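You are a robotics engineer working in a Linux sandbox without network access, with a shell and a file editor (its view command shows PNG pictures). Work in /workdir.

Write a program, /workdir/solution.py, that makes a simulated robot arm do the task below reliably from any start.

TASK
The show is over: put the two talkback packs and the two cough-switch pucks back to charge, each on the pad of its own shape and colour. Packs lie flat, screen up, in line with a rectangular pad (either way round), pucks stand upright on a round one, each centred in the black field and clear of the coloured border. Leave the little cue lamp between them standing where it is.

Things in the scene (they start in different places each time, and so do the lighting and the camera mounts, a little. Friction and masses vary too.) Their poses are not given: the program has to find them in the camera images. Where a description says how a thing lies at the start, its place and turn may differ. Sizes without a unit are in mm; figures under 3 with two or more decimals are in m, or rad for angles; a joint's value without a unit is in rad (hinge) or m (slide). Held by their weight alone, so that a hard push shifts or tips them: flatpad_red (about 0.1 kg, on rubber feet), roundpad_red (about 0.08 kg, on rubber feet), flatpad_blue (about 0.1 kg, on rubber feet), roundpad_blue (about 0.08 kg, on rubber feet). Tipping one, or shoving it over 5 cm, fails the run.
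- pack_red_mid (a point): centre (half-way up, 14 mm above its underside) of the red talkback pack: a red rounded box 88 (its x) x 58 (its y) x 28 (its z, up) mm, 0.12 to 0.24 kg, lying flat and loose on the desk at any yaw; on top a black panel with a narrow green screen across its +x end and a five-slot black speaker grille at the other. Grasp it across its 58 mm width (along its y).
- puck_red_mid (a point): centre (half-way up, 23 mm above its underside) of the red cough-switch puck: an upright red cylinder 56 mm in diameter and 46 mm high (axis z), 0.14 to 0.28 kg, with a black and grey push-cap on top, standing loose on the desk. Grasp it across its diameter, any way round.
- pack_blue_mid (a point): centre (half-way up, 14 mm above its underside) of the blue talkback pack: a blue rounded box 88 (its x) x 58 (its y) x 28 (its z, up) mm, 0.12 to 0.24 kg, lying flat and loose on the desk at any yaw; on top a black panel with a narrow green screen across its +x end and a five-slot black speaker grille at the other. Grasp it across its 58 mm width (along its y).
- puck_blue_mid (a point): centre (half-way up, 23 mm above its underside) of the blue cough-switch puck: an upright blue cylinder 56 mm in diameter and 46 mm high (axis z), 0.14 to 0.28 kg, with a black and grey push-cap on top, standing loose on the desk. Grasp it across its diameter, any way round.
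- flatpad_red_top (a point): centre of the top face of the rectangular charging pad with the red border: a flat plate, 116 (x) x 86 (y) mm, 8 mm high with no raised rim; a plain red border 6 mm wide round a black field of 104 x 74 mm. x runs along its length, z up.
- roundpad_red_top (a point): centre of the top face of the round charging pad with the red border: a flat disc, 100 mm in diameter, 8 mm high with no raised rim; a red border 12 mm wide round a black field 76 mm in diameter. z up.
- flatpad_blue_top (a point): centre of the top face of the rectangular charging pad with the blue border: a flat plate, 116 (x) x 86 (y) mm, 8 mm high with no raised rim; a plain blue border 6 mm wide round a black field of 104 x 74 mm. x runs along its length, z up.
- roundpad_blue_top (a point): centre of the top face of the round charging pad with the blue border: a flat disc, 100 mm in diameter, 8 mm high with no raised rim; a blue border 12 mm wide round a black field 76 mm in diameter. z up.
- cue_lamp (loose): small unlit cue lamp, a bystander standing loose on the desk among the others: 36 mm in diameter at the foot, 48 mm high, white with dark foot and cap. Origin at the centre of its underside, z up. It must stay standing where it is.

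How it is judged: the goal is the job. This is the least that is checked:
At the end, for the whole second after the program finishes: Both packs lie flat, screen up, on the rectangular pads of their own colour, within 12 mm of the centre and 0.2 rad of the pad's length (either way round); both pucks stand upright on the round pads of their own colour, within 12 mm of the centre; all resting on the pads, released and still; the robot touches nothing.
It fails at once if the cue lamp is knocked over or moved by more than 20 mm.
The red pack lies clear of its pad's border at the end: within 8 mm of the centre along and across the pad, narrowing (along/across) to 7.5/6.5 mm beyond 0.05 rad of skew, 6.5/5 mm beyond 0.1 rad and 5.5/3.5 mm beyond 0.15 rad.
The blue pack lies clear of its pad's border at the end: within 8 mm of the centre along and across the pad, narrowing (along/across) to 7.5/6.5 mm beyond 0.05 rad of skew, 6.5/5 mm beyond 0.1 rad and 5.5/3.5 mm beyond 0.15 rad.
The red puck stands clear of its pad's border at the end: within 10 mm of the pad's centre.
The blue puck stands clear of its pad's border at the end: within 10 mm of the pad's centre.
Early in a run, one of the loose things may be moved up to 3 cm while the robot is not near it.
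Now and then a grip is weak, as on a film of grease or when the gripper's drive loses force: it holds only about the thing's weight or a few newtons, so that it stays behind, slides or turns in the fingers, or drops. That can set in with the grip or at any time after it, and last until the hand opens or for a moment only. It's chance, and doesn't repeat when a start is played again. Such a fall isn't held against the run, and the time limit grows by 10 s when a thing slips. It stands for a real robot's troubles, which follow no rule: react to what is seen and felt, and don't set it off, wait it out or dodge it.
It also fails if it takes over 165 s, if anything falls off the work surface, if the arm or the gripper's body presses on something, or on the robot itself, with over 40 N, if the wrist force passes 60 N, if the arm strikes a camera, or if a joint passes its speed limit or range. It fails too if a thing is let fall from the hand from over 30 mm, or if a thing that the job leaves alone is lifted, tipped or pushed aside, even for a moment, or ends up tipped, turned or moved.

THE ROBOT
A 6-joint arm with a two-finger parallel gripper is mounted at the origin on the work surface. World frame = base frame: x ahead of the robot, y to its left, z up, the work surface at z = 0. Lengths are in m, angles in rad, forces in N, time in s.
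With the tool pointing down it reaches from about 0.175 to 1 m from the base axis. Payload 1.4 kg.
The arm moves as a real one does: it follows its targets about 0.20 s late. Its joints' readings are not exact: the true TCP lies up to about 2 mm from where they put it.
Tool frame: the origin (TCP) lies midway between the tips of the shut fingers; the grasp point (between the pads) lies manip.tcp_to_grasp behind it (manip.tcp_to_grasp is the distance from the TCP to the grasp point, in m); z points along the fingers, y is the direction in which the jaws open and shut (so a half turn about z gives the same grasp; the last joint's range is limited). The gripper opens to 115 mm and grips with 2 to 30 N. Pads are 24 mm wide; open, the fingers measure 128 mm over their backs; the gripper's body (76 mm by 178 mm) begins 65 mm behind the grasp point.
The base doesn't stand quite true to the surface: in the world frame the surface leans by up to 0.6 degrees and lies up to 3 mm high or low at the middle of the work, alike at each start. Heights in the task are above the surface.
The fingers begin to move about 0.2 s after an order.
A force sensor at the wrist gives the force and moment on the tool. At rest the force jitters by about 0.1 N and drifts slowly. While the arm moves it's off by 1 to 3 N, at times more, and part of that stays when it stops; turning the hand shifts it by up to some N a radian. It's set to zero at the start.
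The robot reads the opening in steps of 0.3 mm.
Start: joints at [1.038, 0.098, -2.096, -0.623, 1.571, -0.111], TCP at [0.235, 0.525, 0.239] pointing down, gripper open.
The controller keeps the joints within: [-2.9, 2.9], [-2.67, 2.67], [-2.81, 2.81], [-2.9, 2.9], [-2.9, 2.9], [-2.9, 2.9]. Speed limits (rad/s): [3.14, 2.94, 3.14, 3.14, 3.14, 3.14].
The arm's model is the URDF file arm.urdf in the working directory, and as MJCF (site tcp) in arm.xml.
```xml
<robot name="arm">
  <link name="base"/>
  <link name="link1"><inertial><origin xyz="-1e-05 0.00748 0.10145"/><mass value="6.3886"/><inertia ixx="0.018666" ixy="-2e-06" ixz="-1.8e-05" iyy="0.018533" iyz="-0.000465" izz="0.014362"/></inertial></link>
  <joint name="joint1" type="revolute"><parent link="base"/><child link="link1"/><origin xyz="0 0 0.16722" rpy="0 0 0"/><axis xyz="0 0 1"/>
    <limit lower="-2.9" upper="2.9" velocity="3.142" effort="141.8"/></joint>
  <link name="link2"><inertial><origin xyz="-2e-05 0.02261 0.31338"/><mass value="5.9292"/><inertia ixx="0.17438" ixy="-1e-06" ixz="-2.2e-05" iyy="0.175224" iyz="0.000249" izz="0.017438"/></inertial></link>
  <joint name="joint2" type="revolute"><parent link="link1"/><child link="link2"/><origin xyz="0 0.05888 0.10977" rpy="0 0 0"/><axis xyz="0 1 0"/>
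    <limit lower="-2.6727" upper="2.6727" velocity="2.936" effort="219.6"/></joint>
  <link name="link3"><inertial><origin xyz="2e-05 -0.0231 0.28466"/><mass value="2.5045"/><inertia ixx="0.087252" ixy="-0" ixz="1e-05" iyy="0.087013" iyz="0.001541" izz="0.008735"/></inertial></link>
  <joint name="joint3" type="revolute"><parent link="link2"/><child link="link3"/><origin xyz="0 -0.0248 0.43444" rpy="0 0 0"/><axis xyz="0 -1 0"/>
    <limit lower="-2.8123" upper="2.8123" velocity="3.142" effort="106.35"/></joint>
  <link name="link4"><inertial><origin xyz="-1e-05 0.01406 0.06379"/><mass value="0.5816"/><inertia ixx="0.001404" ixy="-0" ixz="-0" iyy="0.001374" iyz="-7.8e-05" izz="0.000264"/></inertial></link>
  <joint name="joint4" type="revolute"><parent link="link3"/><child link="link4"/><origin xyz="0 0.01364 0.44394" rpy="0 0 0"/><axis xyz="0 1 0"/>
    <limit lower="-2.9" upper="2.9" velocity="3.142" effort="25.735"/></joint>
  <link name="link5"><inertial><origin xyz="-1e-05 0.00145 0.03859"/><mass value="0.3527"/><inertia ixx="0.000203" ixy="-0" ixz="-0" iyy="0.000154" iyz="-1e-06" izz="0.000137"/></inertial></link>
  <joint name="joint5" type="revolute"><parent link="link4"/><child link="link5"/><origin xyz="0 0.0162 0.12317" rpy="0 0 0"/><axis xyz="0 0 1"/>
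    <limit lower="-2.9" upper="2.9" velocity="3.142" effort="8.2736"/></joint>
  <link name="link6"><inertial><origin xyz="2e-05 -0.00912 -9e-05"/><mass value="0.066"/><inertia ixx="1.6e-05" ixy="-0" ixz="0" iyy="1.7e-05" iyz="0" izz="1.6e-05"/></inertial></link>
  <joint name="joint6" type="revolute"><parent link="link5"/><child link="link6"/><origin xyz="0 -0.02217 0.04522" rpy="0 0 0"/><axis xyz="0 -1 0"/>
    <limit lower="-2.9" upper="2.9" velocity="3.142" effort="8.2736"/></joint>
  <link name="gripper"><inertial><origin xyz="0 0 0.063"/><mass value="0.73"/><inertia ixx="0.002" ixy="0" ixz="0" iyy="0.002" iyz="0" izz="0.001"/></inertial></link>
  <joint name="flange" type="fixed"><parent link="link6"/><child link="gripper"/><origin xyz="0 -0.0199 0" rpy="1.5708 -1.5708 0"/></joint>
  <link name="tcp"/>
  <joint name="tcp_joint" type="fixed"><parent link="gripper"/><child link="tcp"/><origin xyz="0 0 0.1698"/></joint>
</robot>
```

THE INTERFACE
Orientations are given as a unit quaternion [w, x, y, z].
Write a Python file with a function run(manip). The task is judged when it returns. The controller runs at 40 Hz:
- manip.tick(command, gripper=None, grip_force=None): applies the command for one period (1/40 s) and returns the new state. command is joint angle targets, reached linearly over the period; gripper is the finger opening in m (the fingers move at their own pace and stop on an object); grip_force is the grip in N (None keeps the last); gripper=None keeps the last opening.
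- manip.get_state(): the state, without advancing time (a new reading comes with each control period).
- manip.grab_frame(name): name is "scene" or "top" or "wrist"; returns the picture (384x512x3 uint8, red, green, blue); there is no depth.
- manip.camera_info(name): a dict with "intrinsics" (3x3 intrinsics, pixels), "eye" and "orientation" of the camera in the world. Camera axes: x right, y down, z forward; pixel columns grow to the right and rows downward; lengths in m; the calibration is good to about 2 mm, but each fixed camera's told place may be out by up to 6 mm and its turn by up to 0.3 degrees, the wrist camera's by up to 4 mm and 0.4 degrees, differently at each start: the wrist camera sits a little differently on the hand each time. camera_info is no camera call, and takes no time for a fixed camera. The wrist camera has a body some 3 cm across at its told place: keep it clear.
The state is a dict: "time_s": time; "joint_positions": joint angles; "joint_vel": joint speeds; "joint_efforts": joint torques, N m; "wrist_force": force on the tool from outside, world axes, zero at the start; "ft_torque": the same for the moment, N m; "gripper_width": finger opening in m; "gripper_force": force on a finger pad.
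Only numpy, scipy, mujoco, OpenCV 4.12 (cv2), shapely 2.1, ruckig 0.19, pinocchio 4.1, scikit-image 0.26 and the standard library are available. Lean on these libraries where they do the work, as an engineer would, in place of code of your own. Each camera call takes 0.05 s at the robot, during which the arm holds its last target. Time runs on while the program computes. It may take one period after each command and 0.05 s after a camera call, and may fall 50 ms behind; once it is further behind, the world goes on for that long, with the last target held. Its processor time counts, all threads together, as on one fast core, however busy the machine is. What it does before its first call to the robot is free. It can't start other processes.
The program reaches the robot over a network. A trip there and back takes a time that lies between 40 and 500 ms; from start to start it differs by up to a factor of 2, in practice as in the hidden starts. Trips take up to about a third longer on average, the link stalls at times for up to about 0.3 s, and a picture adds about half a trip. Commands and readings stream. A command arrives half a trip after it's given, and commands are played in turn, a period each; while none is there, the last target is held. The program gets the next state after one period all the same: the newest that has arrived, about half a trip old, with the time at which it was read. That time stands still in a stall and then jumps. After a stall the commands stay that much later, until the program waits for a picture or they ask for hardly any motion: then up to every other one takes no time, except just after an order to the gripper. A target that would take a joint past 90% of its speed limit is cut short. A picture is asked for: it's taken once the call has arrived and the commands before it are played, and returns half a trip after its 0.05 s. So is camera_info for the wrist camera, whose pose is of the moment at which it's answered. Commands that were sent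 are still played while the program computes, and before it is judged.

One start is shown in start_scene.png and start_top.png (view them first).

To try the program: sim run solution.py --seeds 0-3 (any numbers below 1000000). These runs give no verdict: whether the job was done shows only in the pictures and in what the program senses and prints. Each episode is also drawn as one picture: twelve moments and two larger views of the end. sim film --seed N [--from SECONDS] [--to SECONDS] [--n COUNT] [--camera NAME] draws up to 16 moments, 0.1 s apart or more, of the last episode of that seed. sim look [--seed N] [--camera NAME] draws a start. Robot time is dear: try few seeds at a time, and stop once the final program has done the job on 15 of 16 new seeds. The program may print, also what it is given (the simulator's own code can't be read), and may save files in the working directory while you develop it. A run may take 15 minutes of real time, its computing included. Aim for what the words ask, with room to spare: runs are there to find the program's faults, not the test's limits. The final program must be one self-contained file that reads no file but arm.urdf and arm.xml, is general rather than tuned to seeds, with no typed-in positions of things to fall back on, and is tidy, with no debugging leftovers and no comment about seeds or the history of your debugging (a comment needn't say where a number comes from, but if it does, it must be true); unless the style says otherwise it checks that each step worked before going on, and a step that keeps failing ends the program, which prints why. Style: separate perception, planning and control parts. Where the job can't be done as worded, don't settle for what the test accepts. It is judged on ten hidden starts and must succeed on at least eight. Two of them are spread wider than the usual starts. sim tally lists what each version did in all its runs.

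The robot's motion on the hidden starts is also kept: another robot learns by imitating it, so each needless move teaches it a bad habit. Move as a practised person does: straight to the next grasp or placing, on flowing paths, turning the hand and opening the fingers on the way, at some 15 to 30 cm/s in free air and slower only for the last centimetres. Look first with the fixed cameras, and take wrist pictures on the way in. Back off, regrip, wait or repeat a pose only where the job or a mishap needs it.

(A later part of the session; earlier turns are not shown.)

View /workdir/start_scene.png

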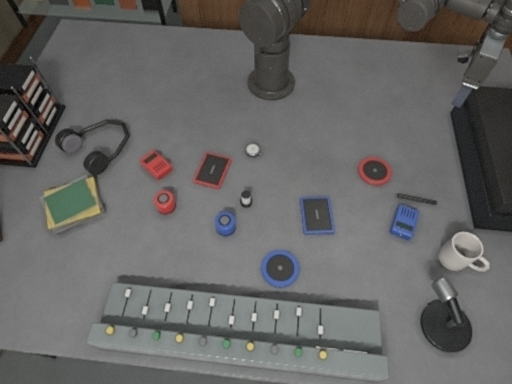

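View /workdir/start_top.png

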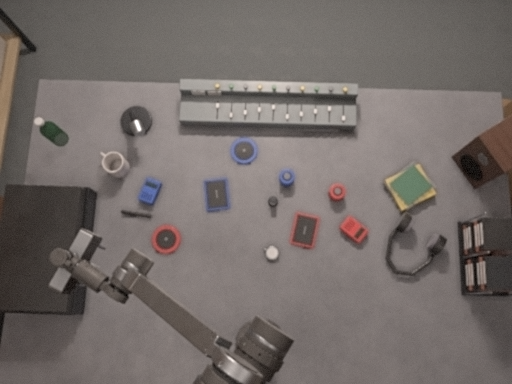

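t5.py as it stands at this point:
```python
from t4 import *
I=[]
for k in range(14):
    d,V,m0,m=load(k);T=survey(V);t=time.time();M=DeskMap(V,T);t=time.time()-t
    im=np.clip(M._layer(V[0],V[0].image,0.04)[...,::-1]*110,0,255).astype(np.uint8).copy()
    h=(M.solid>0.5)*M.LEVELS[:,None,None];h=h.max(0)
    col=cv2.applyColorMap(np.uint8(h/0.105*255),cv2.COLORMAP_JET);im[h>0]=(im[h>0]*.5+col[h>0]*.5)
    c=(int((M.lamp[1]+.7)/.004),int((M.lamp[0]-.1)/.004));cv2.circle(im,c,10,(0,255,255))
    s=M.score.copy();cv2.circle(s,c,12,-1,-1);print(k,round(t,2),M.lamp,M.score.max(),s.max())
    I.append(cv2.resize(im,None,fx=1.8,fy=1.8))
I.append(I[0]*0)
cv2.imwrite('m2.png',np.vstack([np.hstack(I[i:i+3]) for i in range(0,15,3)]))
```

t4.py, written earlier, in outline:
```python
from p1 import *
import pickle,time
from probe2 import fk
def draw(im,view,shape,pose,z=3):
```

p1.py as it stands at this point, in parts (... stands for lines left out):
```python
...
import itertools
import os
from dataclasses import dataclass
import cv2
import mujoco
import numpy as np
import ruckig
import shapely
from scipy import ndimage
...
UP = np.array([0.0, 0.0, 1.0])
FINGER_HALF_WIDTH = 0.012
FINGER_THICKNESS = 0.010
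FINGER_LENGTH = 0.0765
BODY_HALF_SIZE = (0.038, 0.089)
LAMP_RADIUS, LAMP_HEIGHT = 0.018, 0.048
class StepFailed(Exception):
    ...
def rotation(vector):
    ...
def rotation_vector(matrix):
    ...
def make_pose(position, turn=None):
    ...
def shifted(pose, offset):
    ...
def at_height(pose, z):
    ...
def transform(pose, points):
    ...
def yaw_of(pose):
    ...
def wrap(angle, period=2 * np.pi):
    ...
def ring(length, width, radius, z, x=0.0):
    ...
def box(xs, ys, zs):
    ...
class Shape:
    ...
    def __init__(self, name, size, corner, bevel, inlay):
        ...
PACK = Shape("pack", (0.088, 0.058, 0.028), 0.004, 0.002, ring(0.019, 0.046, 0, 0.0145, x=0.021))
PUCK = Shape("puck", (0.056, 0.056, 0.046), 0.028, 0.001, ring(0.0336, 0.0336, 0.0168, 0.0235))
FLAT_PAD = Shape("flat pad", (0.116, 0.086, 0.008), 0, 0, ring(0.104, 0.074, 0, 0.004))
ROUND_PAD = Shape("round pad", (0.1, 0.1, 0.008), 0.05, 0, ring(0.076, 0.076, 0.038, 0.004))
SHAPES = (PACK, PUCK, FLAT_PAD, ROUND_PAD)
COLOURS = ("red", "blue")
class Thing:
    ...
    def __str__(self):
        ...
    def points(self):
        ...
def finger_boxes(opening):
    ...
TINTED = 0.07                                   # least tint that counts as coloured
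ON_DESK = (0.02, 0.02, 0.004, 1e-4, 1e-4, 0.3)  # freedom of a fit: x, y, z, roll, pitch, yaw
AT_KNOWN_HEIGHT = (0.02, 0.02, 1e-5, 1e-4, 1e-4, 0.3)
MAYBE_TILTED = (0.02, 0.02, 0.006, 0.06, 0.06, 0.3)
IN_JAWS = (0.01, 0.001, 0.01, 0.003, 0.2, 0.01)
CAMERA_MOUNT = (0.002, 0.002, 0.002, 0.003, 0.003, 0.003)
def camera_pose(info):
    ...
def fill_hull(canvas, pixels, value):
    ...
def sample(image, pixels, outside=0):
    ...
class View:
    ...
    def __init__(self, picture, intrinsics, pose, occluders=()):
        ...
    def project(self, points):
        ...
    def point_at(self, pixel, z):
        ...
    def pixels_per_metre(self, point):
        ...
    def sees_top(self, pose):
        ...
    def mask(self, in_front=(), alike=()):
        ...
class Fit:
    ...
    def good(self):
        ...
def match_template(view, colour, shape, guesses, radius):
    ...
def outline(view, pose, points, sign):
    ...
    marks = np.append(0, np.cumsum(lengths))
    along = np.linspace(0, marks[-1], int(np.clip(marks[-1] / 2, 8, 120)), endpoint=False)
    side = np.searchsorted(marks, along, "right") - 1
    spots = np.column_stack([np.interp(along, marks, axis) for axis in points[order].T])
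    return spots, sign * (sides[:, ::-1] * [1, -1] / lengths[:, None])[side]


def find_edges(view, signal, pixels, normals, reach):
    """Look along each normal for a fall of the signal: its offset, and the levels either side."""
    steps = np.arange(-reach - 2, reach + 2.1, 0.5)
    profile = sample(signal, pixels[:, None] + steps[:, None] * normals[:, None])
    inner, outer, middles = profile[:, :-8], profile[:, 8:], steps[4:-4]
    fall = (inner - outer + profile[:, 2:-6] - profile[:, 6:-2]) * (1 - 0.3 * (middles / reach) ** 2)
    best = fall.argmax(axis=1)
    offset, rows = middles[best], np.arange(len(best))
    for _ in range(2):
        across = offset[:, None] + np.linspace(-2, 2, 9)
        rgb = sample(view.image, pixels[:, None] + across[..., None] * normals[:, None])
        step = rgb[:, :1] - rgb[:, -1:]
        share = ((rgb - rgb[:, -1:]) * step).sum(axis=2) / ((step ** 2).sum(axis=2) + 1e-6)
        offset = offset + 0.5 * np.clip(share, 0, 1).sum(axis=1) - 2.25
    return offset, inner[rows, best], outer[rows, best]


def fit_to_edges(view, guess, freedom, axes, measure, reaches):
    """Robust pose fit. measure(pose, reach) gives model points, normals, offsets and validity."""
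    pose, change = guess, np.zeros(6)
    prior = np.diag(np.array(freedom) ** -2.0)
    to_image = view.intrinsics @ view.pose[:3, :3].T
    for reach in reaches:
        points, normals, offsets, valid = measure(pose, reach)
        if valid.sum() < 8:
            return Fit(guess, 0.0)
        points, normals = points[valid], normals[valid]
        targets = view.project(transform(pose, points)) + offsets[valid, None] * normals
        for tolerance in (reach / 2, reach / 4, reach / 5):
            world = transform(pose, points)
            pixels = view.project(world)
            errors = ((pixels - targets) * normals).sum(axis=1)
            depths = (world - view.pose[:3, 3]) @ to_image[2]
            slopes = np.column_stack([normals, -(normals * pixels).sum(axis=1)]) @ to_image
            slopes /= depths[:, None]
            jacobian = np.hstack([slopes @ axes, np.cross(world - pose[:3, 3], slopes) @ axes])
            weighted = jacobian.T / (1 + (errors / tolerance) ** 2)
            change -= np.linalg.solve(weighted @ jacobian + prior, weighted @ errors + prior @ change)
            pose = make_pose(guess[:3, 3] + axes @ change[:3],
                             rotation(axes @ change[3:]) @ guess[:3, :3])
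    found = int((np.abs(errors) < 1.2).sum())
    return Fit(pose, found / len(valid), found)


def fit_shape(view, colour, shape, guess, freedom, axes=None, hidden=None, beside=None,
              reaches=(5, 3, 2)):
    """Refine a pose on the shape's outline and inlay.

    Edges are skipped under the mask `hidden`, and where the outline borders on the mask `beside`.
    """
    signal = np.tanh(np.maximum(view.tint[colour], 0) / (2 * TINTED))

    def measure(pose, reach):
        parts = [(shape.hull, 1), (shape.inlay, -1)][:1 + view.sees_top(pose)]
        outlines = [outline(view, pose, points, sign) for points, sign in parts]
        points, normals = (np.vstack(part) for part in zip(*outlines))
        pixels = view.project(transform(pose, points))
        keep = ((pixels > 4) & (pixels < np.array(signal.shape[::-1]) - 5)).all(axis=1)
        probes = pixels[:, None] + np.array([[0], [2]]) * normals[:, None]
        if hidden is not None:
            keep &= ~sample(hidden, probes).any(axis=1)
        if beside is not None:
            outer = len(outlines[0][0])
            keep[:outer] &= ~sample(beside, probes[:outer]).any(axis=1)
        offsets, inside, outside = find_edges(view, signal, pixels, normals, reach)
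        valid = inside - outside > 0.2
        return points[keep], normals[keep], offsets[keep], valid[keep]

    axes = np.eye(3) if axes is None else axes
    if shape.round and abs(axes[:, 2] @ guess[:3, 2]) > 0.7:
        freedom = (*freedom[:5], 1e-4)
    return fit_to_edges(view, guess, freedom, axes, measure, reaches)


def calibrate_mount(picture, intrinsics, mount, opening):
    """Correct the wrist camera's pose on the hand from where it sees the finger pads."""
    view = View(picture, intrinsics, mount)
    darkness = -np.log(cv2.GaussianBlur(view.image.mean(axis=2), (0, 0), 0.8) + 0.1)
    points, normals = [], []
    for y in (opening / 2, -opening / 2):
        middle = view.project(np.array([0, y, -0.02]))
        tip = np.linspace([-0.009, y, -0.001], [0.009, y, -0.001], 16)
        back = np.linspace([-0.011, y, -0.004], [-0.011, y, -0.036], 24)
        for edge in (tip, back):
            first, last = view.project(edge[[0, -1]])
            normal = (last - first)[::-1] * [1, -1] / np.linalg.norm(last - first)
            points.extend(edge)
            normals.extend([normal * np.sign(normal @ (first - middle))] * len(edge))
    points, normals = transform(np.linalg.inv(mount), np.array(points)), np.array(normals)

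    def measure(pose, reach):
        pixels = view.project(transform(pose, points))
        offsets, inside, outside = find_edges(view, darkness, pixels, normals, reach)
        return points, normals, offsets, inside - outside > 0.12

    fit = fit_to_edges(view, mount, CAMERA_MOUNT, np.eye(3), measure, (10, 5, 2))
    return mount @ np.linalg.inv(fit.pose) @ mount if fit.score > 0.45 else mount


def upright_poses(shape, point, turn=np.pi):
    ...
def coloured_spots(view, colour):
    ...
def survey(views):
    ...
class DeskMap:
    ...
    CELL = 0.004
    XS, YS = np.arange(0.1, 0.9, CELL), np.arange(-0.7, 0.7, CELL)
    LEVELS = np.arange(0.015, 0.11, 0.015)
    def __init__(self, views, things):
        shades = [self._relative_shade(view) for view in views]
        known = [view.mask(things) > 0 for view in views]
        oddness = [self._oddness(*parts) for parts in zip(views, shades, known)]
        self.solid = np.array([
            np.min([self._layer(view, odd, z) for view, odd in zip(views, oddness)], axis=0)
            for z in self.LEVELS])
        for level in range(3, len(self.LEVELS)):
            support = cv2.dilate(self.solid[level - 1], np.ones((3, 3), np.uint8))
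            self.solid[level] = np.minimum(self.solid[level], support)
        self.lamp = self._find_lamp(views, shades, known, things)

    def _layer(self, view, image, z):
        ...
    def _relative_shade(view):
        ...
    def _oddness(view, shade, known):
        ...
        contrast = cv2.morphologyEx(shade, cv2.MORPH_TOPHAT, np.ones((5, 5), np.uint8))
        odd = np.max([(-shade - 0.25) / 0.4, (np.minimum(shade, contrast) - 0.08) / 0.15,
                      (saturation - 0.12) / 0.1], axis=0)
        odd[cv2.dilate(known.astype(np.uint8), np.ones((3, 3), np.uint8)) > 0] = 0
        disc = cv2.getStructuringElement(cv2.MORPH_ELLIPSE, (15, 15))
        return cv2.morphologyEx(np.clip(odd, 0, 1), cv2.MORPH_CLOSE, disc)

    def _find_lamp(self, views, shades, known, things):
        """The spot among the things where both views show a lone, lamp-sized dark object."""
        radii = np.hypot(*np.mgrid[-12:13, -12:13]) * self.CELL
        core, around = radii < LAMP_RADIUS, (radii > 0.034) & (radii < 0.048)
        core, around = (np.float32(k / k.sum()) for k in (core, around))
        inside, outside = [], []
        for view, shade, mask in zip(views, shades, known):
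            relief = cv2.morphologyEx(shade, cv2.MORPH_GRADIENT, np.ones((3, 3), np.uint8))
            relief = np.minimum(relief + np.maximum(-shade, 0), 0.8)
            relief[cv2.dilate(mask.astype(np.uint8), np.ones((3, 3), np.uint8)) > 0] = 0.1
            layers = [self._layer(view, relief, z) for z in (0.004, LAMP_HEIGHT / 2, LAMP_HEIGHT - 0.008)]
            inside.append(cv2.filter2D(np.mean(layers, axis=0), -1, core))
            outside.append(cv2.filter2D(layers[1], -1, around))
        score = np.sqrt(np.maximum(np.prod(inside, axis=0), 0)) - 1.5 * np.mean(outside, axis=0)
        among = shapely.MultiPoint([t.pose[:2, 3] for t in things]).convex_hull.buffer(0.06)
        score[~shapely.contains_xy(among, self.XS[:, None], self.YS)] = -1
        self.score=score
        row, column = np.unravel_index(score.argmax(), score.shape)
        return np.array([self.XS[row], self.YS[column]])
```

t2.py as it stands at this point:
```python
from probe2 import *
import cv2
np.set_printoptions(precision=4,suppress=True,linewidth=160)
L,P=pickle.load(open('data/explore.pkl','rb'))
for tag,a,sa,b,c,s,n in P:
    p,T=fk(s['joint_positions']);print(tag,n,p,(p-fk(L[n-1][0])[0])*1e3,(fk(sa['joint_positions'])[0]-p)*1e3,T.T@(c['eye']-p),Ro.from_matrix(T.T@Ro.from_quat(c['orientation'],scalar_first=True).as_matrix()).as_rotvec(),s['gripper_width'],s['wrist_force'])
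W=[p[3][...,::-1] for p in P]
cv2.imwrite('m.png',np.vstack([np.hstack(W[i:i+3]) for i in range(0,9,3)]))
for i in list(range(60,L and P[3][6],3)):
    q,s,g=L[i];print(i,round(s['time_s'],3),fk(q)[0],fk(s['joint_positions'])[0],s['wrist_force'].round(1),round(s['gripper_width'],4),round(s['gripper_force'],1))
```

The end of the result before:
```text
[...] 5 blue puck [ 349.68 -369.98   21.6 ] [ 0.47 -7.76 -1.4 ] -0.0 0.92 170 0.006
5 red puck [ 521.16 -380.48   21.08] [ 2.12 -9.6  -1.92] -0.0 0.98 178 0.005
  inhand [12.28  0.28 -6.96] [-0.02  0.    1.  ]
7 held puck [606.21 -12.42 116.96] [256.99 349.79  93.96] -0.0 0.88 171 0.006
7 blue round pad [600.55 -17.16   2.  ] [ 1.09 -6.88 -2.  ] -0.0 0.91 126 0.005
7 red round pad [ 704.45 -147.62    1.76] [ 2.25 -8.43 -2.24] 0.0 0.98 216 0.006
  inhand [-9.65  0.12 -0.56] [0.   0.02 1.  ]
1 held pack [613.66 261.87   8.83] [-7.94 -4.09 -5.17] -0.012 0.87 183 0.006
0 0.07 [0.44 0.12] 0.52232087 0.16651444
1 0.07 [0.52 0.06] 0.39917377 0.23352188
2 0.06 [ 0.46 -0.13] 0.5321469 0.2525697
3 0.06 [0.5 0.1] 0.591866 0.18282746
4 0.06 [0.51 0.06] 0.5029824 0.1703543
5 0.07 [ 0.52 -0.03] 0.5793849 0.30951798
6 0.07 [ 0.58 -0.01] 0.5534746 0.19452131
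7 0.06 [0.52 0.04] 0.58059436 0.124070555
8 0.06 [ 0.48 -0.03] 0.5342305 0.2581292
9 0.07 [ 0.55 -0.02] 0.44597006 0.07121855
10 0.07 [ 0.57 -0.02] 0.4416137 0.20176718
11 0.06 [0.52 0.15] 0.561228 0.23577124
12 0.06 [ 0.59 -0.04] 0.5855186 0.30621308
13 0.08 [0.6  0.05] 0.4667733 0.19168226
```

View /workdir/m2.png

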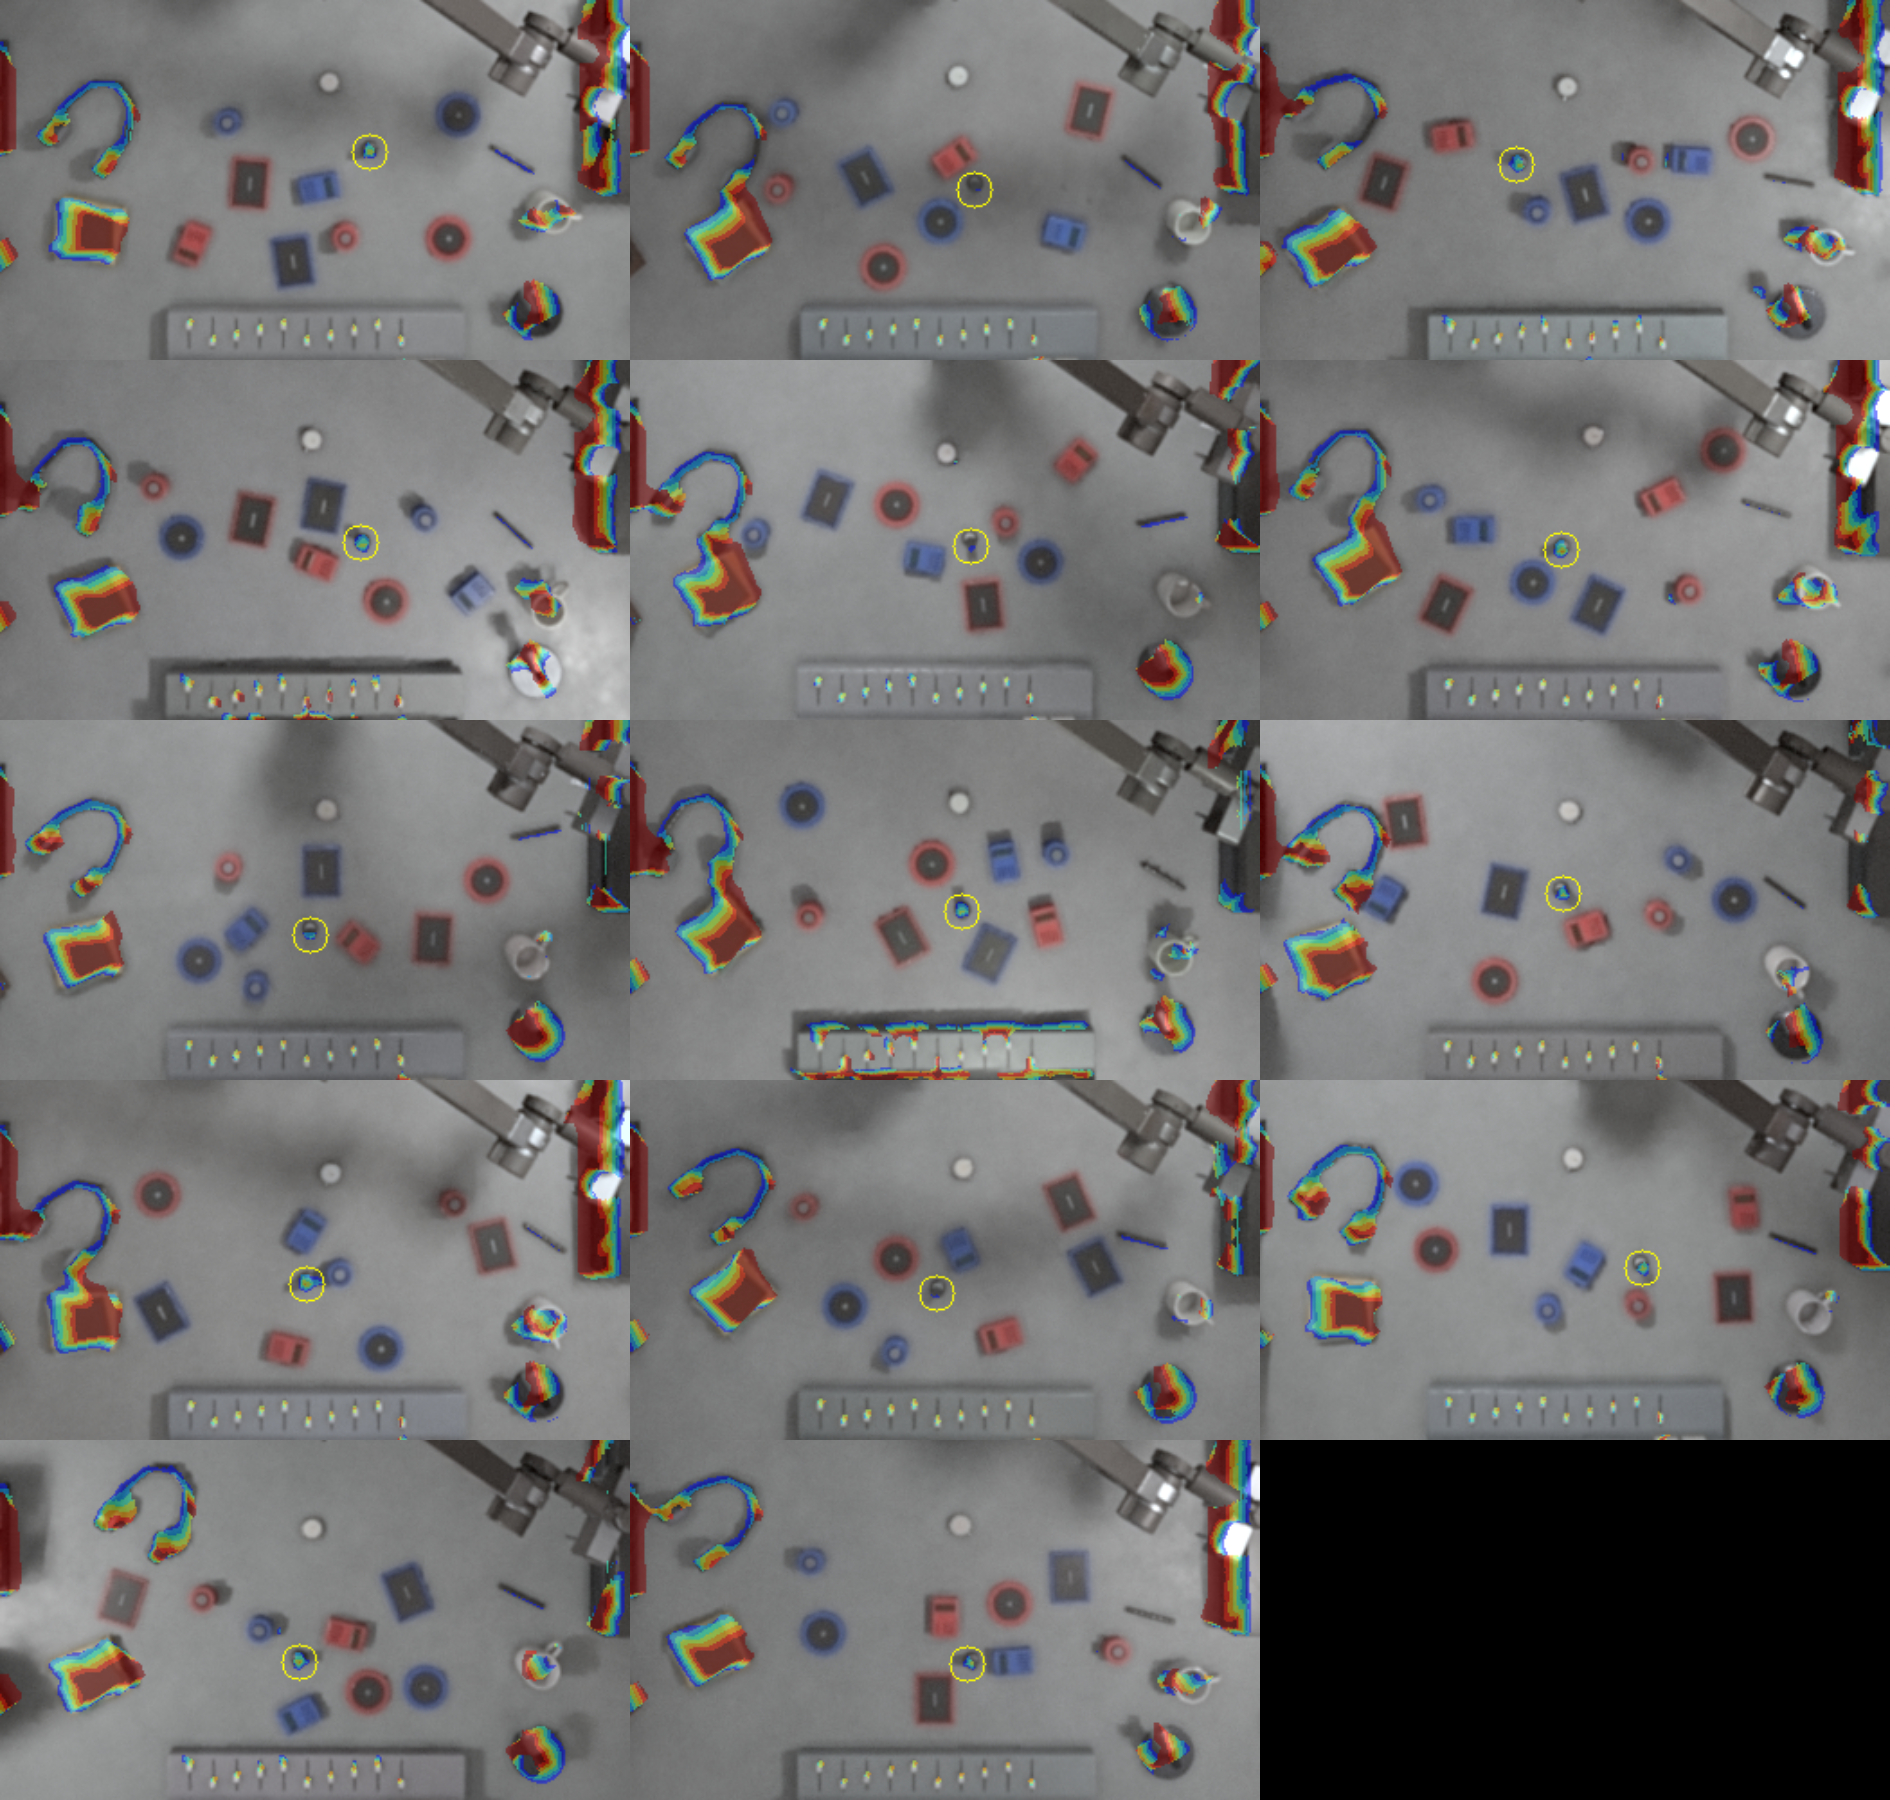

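```bash
cd /workdir; python - <<'E'
s=open('p1.py').read()
s=s.replace("""    offset, rows = middles[best], np.arange(len(best))
    for _ in range(2):
        across = offset[:, None] + np.linspace(-2, 2, 9)
        rgb = sample(view.image, pixels[:, None] + across[..., None] * normals[:, None])
""","""    offset, rows = middles[best], np.arange(len(best))

    def colours_across(span):
        across = offset[:, None] + np.arange(-span, span + 0.1, 0.5)
        return sample(view.image, pixels[:, None] + across[..., None] * normals[:, None])

    # The picture's own colours are sharper than the signal: move to their steepest
    # change, then to where they are half way from the inner colour to the outer.
    rgb = colours_across(3)
    offset = offset + 0.5 * np.linalg.norm(rgb[:, 4:] - rgb[:, :-4], axis=2).argmax(axis=1) - 2
    for _ in range(2):
        rgb = colours_across(2)
""")
s=s.replace("""        self.lamp = self._find_lamp""","""        self._add_tall_rim(views, shades, known)
        self.lamp = self._find_lamp""")
s=s.replace("""    def _find_lamp(""",'''    def _add_tall_rim(self, views, shades, known):
        """A mug is as grey as the desk, so it is found by its bright rim, seen in both views."""
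        ridges = [np.minimum(cv2.morphologyEx(shade, cv2.MORPH_TOPHAT, np.ones((5, 5), np.uint8)), 0.15)
                  * ~mask for shade, mask in zip(shades, known)]
        radii = np.hypot(*np.mgrid[-15:16, -15:16]) * self.CELL
        rims = []
        for z in np.arange(0.075, 0.12, 0.005):
            ridge = np.mean([self._layer(view, r, z) for view, r in zip(views, ridges)], axis=0)
            for radius in (0.036, 0.039, 0.042):
                on, off = np.abs(radii - radius) < 0.003, np.abs(np.abs(radii - radius) - 0.01) < 0.003
                score = cv2.filter2D(ridge, -1, np.float32(on / on.sum() - off / off.sum()))
                _, strength, _, cell = cv2.minMaxLoc(score)
                rims.append((strength, z, radius, cell))
        strength, z, radius, cell = max(rims)
        print(max(rims))
        if strength > 0.04:
            for layer in self.solid[:np.searchsorted(self.LEVELS, z + 0.008)]:
                cv2.circle(layer, cell, round(radius / self.CELL) + 1, 1.0, -1)

    def _find_lamp(''')
open('p1.py','w').write(s)
E
python t4.py; python t5.py
```

```text
0 0.35 [ 1.99 -0.86 -0.44 -0.06  0.03  0.09] [-4.28 -0.21  0.  ] [ 4.99  0.03 -0.73 -0.5 ]
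1 0.36 [ 0.4   2.32  0.85 -0.09  0.02  0.04] [ 4.71 -5.15 -0.  ] [ 4.89  0.04 -0.79 -0.5 ]
2 0.32 [ 1.89 -0.64 -0.26  0.1   0.02 -0.09] [-3.02  2.56 -0.  ] [ 5.56  0.06 -0.77 -0.5 ]
3 0.31 [-1.36 -0.31  1.85 -0.04  0.    0.07] [ 1.59  3.02 -0.  ] [ 3.62  0.02 -0.77 -0.5 ]
4 0.33 [-1.9  -0.34 -2.68 -0.08 -0.05  0.11] [0.95 0.74 0.  ] [ 5.89  0.02 -0.73 -0.48]
5 0.32 [-3.69 -0.99 -1.32  0.07 -0.08 -0.04] [ 2.17 -0.52  0.  ] [ 5.26  0.03 -0.77 -0.57]
6 0.39 [-1.02 -1.31  2.97 -0.04  0.02  0.11] [3.07 2.02 0.  ] [ 3.44  0.03 -0.76 -0.5 ]
7 0.34 [-1.12  0.79  1.26 -0.05  0.    0.05] [-0.52  2.3   0.  ] [ 5.09  0.03 -0.8  -0.52]
8 0.31 [-0.09  1.22  1.18  0.09  0.01 -0.12] [ 4.54  0.15 -0.  ] [ 4.41  0.03 -0.77 -0.36]
9 0.36 [-1.06 -1.67  1.25  0.06 -0.01  0.02] [-3.37  1.5  -0.  ] [ 3.26  0.07 -0.76 -0.54]
10 0.37 [ 1.1   2.1  -1.7  -0.14  0.01  0.07] [3.22 2.02 0.  ] [ 3.72  0.05 -0.77 -0.48]
11 0.27 [ 1.98 -1.26 -0.89  0.1   0.02 -0.06] [ 3.39 -1.84  0.  ] [ 3.34  0.03 -0.69 -0.36]
12 0.3 [-2.35  0.2   2.68 -0.01 -0.01  0.01] [ 3.27 -2.65 -0.  ] [ 2.93  0.04 -0.77 -0.56]
13 0.39 [-0.91 -2.02  1.98  0.11 -0.01 -0.03] [-2.89 -1.   -0.  ] [ 3.74  0.03 -0.76 -0.52]
[-0.44 -0.2   0.48  0.   -0.    0.02] [1.67 1.31 1.65 0.08 0.03 0.07]
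0 blue pack [622.51 260.82   8.45] [-1.14 -6.05 -5.55] 0.015 0.79 154 0.027
  inhand [-10.19   0.33   0.83] [0.02 0.01 1.  ]
2 held pack [ 494.09 -191.73  109.16] [-129.56 -458.61   95.16] -0.811 0.88 185 0.007
2 blue flat pad [ 500.95 -189.69    1.14] [ 0.97 -8.55 -2.86] 0.007 0.74 79 0.008
2 red puck [ 518.3  -386.66   16.14] [ -1.48 -15.42  -6.86] 0.0 0.83 140 0.007
4 red pack [442.33  -3.94  10.92] [ -8.88 -23.92  -3.08] -0.015 0.66 119 0.033
4 blue round pad [600.94 -18.89  -0.63] [ 1.35 -7.18 -4.63] -0.0 0.88 127 0.009
5 blue puck [ 349.76 -370.31   21.3 ] [-1.74 -8.81 -1.7 ] -0.0 0.82 151 0.008
5 red puck [ 521.98 -380.36   18.6 ] [ 2.19 -9.13 -4.4 ] -0.0 0.78 143 0.008
  inhand [12.09  0.16 -8.78] [0.06 0.   1.  ]
7 held puck [606.01 -12.3  118.78] [254.51 349.2   95.78] -0.0 0.67 131 0.009
7 blue round pad [600.45 -17.43  -1.06] [ 0.86 -5.73 -5.06] -0.0 0.87 122 0.009
7 red round pad [ 704.75 -147.86    1.14] [ 1.96 -7.79 -2.86] 0.0 0.86 189 0.009
  inhand [-10.19   0.22   0.82] [0.   0.02 1.  ]
1 held pack [613.62 261.32   7.46] [-10.03  -5.56  -6.54] 0.042 0.83 174 0.007
(0.12239514291286469, np.float64(0.085), 0.036, (304, 116))
0 0.18 [0.44 0.12] 0.5237279 0.17181408
(0.11168001592159271, np.float64(0.08), 0.036, (309, 122))
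1 0.16 [0.52 0.06] 0.38849583 0.23362803
(0.11195547878742218, np.float64(0.085), 0.036, (311, 134))
2 0.18 [ 0.46 -0.13] 0.5363633 0.2592804
(0.09897618740797043, np.float64(0.085), 0.036, (301, 136))
3 0.16 [0.5 0.1] 0.5932521 0.18424414
(0.07977695018053055, np.float64(0.09000000000000001), 0.036, (304, 129))
4 0.16 [0.51 0.06] 0.50660735 0.17203966
(0.12176616489887238, np.float64(0.09000000000000001), 0.036, (305, 125))
5 0.15 [ 0.52 -0.04] 0.5820576 0.30521446
(0.09752550721168518, np.float64(0.085), 0.036, (291, 130))
6 0.18 [ 0.58 -0.01] 0.55631393 0.19355789
(0.11009588837623596, np.float64(0.08), 0.036, (299, 129))
7 0.17 [0.52 0.04] 0.5875522 0.119221404
(0.10269515216350555, np.float64(0.08), 0.036, (291, 136))
8 0.18 [ 0.48 -0.03] 0.5374038 0.2534036
(0.1278647482395172, np.float64(0.085), 0.036, (301, 131))
9 0.17 [ 0.55 -0.02] 0.44814807 0.0765317
(0.11311527341604233, np.float64(0.085), 0.036, (308, 122))
10 0.15 [ 0.57 -0.02] 0.44434613 0.20428427
(0.09341126680374146, np.float64(0.085), 0.036, (303, 128))
11 0.15 [0.52 0.15] 0.5668417 0.23823956
(0.10302194207906723, np.float64(0.085), 0.036, (296, 125))
12 0.16 [ 0.59 -0.04] 0.589687 0.3135959
(0.11606752872467041, np.float64(0.085), 0.036, (308, 133))
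13 0.16 [0.6  0.05] 0.4704417 0.14997277
```

```bash
cd /workdir; python - <<'E'
s=open('p1.py').read()
a=s.index("def find_edges");b=s.index("def fit_to_edges")
s=s[:a]+'''def find_edges(signal, image, pixels, normals, reach):
    """Look along each normal for a fall of the signal; returns its offset and its size.

    The offset is refined to where the image is half way from the inner to the outer colour.
    """
    def profile(source, steps):
        return sample(source, pixels[:, None] + steps[..., None] * normals[:, None])

    steps = np.arange(-reach - 2, reach + 2.1, 0.5)
    levels, middles = profile(signal, steps), steps[4:-4]
    inner, outer = levels[:, :-8], levels[:, 8:]
    steepness = inner - outer + levels[:, 2:-6] - levels[:, 6:-2]
    ends_low = 1 / (1 + ((outer - levels.min(axis=1, keepdims=True)) / CFG[0]) ** 2)
    best = (steepness * ends_low * (1 - 0.3 * (middles / reach) ** 2)).argmax(axis=1)
    offset = middles[best]
    for _ in range(CFG[1]):
        colours = np.atleast_3d(profile(image, offset[:, None] + np.linspace(-2, 2, 9)))
        colours = colours - colours[:, -1:]
        share = (colours * colours[:, :1]).sum(axis=2) / ((colours[:, :1] ** 2).sum(axis=2) + 1e-6)
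        offset = offset + 0.5 * np.clip(share, 0, 1).sum(axis=1) - 2.25
    return offset, (inner - outer)[np.arange(len(best)), best]
CFG=[0.1,2,0]

'''+s[b:]
s=s.replace("signal = np.tanh(np.maximum(view.tint[colour], 0) / (2 * TINTED))","signal = np.maximum(view.tint[colour], 0)")
s=s.replace("""offsets, inside, outside = find_edges(view, signal, pixels, normals, reach)
        valid = inside - outside > 0.2
        return points[keep], normals[keep], offsets[keep], valid[keep]""","""offsets, falls = find_edges(signal, [view.image,view.chroma[colour],signal,view.image-0.7*view.image.mean(2,keepdims=True)][CFG[2]], pixels, normals, reach)
        return points[keep], normals[keep], offsets[keep], falls[keep] > TINTED / 2""")
s=s.replace("""offsets, inside, outside = find_edges(view, darkness, pixels, normals, reach)
        return points, normals, offsets, inside - outside > 0.12""","""offsets, falls = find_edges(darkness, view.image, pixels, normals, reach)
        return points, normals, offsets, falls > 0.06""").replace("darkness = -np.log(","darkness = -0.5 * np.log(")
open('p1.py','w').write(s)
E
cat > t6.py <<'E'
from t4 import *
import p1
d,V,m0,m=load(1);T={str(t):t for t in survey(V)}
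L,P=pickle.load(open('data/explore.pkl','rb'))
S=[]
for k in range(8):
    V=load(k)[1];S.append((V,survey(V)))
for cfg in [[.1,2,0],[.1,1,0],[.2,2,0],[.1,2,1],[.1,2,2],[.1,2,3]]:
  p1.CFG[:]=cfg;Z=[];C=[]
  for i,names in [(0,['blue pack']),(2,['held pack','blue flat pad','red puck']),(4,['red pack','blue round pad']),(5,['blue puck','red puck']),(7,['held puck','blue round pad','red round pad']),(1,['held pack']),(6,['held puck'])]:
    tag,a,sa,b,c,s,n=P[i];H=make_pose(*fk(s['joint_positions']));v=View(b,c['intrinsics'],H@m,[transform(H,x) for x in finger_boxes(s['gripper_width'])]);front=[]
    for nm in names:
        th=T[nm.replace('held','blue')]
        if nm[0]=='h':
            g=H@make_pose([0,0,-.006],rotation([np.pi,0,0]));f=fit_shape(v,'blue',th.shape,g,IN_JAWS,H[:3,:3],beside=v.mask(),reaches=(12,6,3,2));front=[Thing('blue',th.shape,f.pose)]
        else:
            g=match_template(v,th.colour,th.shape,upright_poses(th.shape,th.pose[:3,3],2*np.pi),.045).pose if th.pad else th.pose
            f=fit_shape(v,th.colour,th.shape,g,ON_DESK,hidden=v.mask(front),reaches=(5,3,2) if th.pad else (16,8,4,2))
        Z.append((f.pose[2,3]-th.shape.height/2)*1e3);C.append(f.score)
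  o=[]
  for V,TT in S:
    for th in TT:
        f=[fit_shape(v,th.colour,th.shape,th.pose,AT_KNOWN_HEIGHT,reaches=(2,2)) for v in V];o.append([np.linalg.norm((f[0].pose-f[1].pose)[:3,3])*1e3,100*abs(wrap(yaw_of(f[0].pose)-yaw_of(f[1].pose))),f[0].score,f[1].score])
  print(cfg,np.mean(o,0),'\n',np.round(Z,1),'\n',np.array(C))
E
python t6.py
```

```text
[0.1, 2, 0] [1.69 0.71 0.81 0.83] 
 [-4.3 95.4 -3.2 -4.4 -1.5 -2.5 -1.3 -2.6 89.3 -3.3 -2.8 -6.  -5.6] 
 [0.88 0.92 0.96 0.89 0.81 0.98 0.93 0.98 0.48 0.9  1.   0.9  0.48]
[0.1, 1, 0] [1.45 0.59 0.79 0.84] 
 [-4.6 95.7 -1.9 -3.2 -0.6 -2.6 -2.8 -2.8 87.3 -2.2 -3.6 -5.7 -6.8] 
 [0.84 0.85 0.95 0.92 0.83 1.   0.93 0.99 0.55 0.94 1.   0.93 0.48]
[0.2, 2, 0] [1.82 0.68 0.83 0.84] 
 [-4.8 95.3 -3.6 -4.8 -2.3 -3.3 -1.7 -3.5 90.4 -4.2 -3.1 -6.2 -5.2] 
 [0.91 0.92 0.97 0.87 0.82 0.95 0.91 0.95 0.48 0.92 0.98 0.89 0.47]
[0.1, 2, 1] [3.62 0.64 0.63 0.73] 
 [-6.  95.9 -0.6 -3.9 -2.  -3.8 -4.6 -5.8 87.2 -2.1 -5.3 -5.8 -8. ] 
 [0.74 0.75 1.   0.99 0.81 1.   1.   0.99 0.49 0.96 1.   0.78 0.44]
[0.1, 2, 2] [2.93 0.53 0.61 0.66] 
 [-6.4 95.1  1.9 -3.4 -0.4 -2.3 -3.9 -5.8 85.5 -0.9 -4.7 -7.  -9.7] 
 [0.8  0.73 0.76 0.83 0.65 0.91 1.   0.99 0.5  0.85 0.78 0.76 0.44]
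[0.1, 2, 3] [2.2  0.42 0.77 0.84] 
 [-5.4 96.2 -1.9 -4.  -2.2 -3.6 -3.3 -4.1 88.2 -2.8 -4.8 -5.5 -6.2] 
 [0.77 0.79 1.   0.96 0.85 1.   0.93 0.99 0.49 0.94 1.   0.84 0.48]
```

```bash
cd /workdir; cat > t7.py <<'E'
from t4 import *
d,V,m0,m=load(1)
L,P=pickle.load(open('data/explore.pkl','rb'));I=[]
for i in (6,7):
    tag,a,sa,b,c,s,n=P[i];H=make_pose(*fk(s['joint_positions']));v=View(b,c['intrinsics'],H@m,[transform(H,x) for x in finger_boxes(s['gripper_width'])])
    print(v.tint['blue'][168:205,275])
    im=cv2.resize(cv2.applyColorMap(np.uint8(np.clip(v.tint['blue']*600,0,255)),cv2.COLORMAP_MAGMA),None,fx=4,fy=4,interpolation=0)
    for x in (0,0.012):
        g=H@make_pose([x,0,-.006],rotation([np.pi,0,0]));f=fit_shape(v,'blue',PUCK,g,IN_JAWS,H[:3,:3],beside=v.mask(),reaches=(6,3,2));print(f.score,(np.linalg.inv(H)@f.pose)[:3,3]*1e3,f.pose[:3,2])
    draw(im,v,PUCK,f.pose,4);I.append(im[500:1400,700:1500])
cv2.imwrite('m.png',np.hstack(I))
E
python t7.py
```

View /workdir/m.png

```text
[0.01 0.01 0.02 0.02 0.02 0.02 0.03 0.05 0.09 0.12 0.13 0.14 0.15 0.15 0.15 0.15 0.15 0.15 0.15 0.15 0.16 0.16 0.16 0.17 0.18 0.19 0.2  0.22 0.24 0.26 0.27
 0.28 0.28 0.27 0.27 0.27 0.28]
0.43010752688172044 [2.02 0.78 2.24] [ 0.05 -0.2   0.98]
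0.6887755102040817 [13.32 -0.02 -9.31] [ 0.   -0.01  1.  ]
[0.02 0.02 0.02 0.02 0.03 0.04 0.06 0.09 0.13 0.15 0.15 0.16 0.17 0.17 0.18 0.17 0.17 0.16 0.16 0.16 0.16 0.16 0.15 0.16 0.16 0.17 0.18 0.2  0.22 0.25 0.26
 0.26 0.26 0.26 0.26 0.27 0.28]
0.3602150537634409 [0.06 0.85 6.45] [0.16 0.   0.99]
0.7908163265306123 [12.47  0.34 -7.51] [-0.01  0.    1.  ]
```

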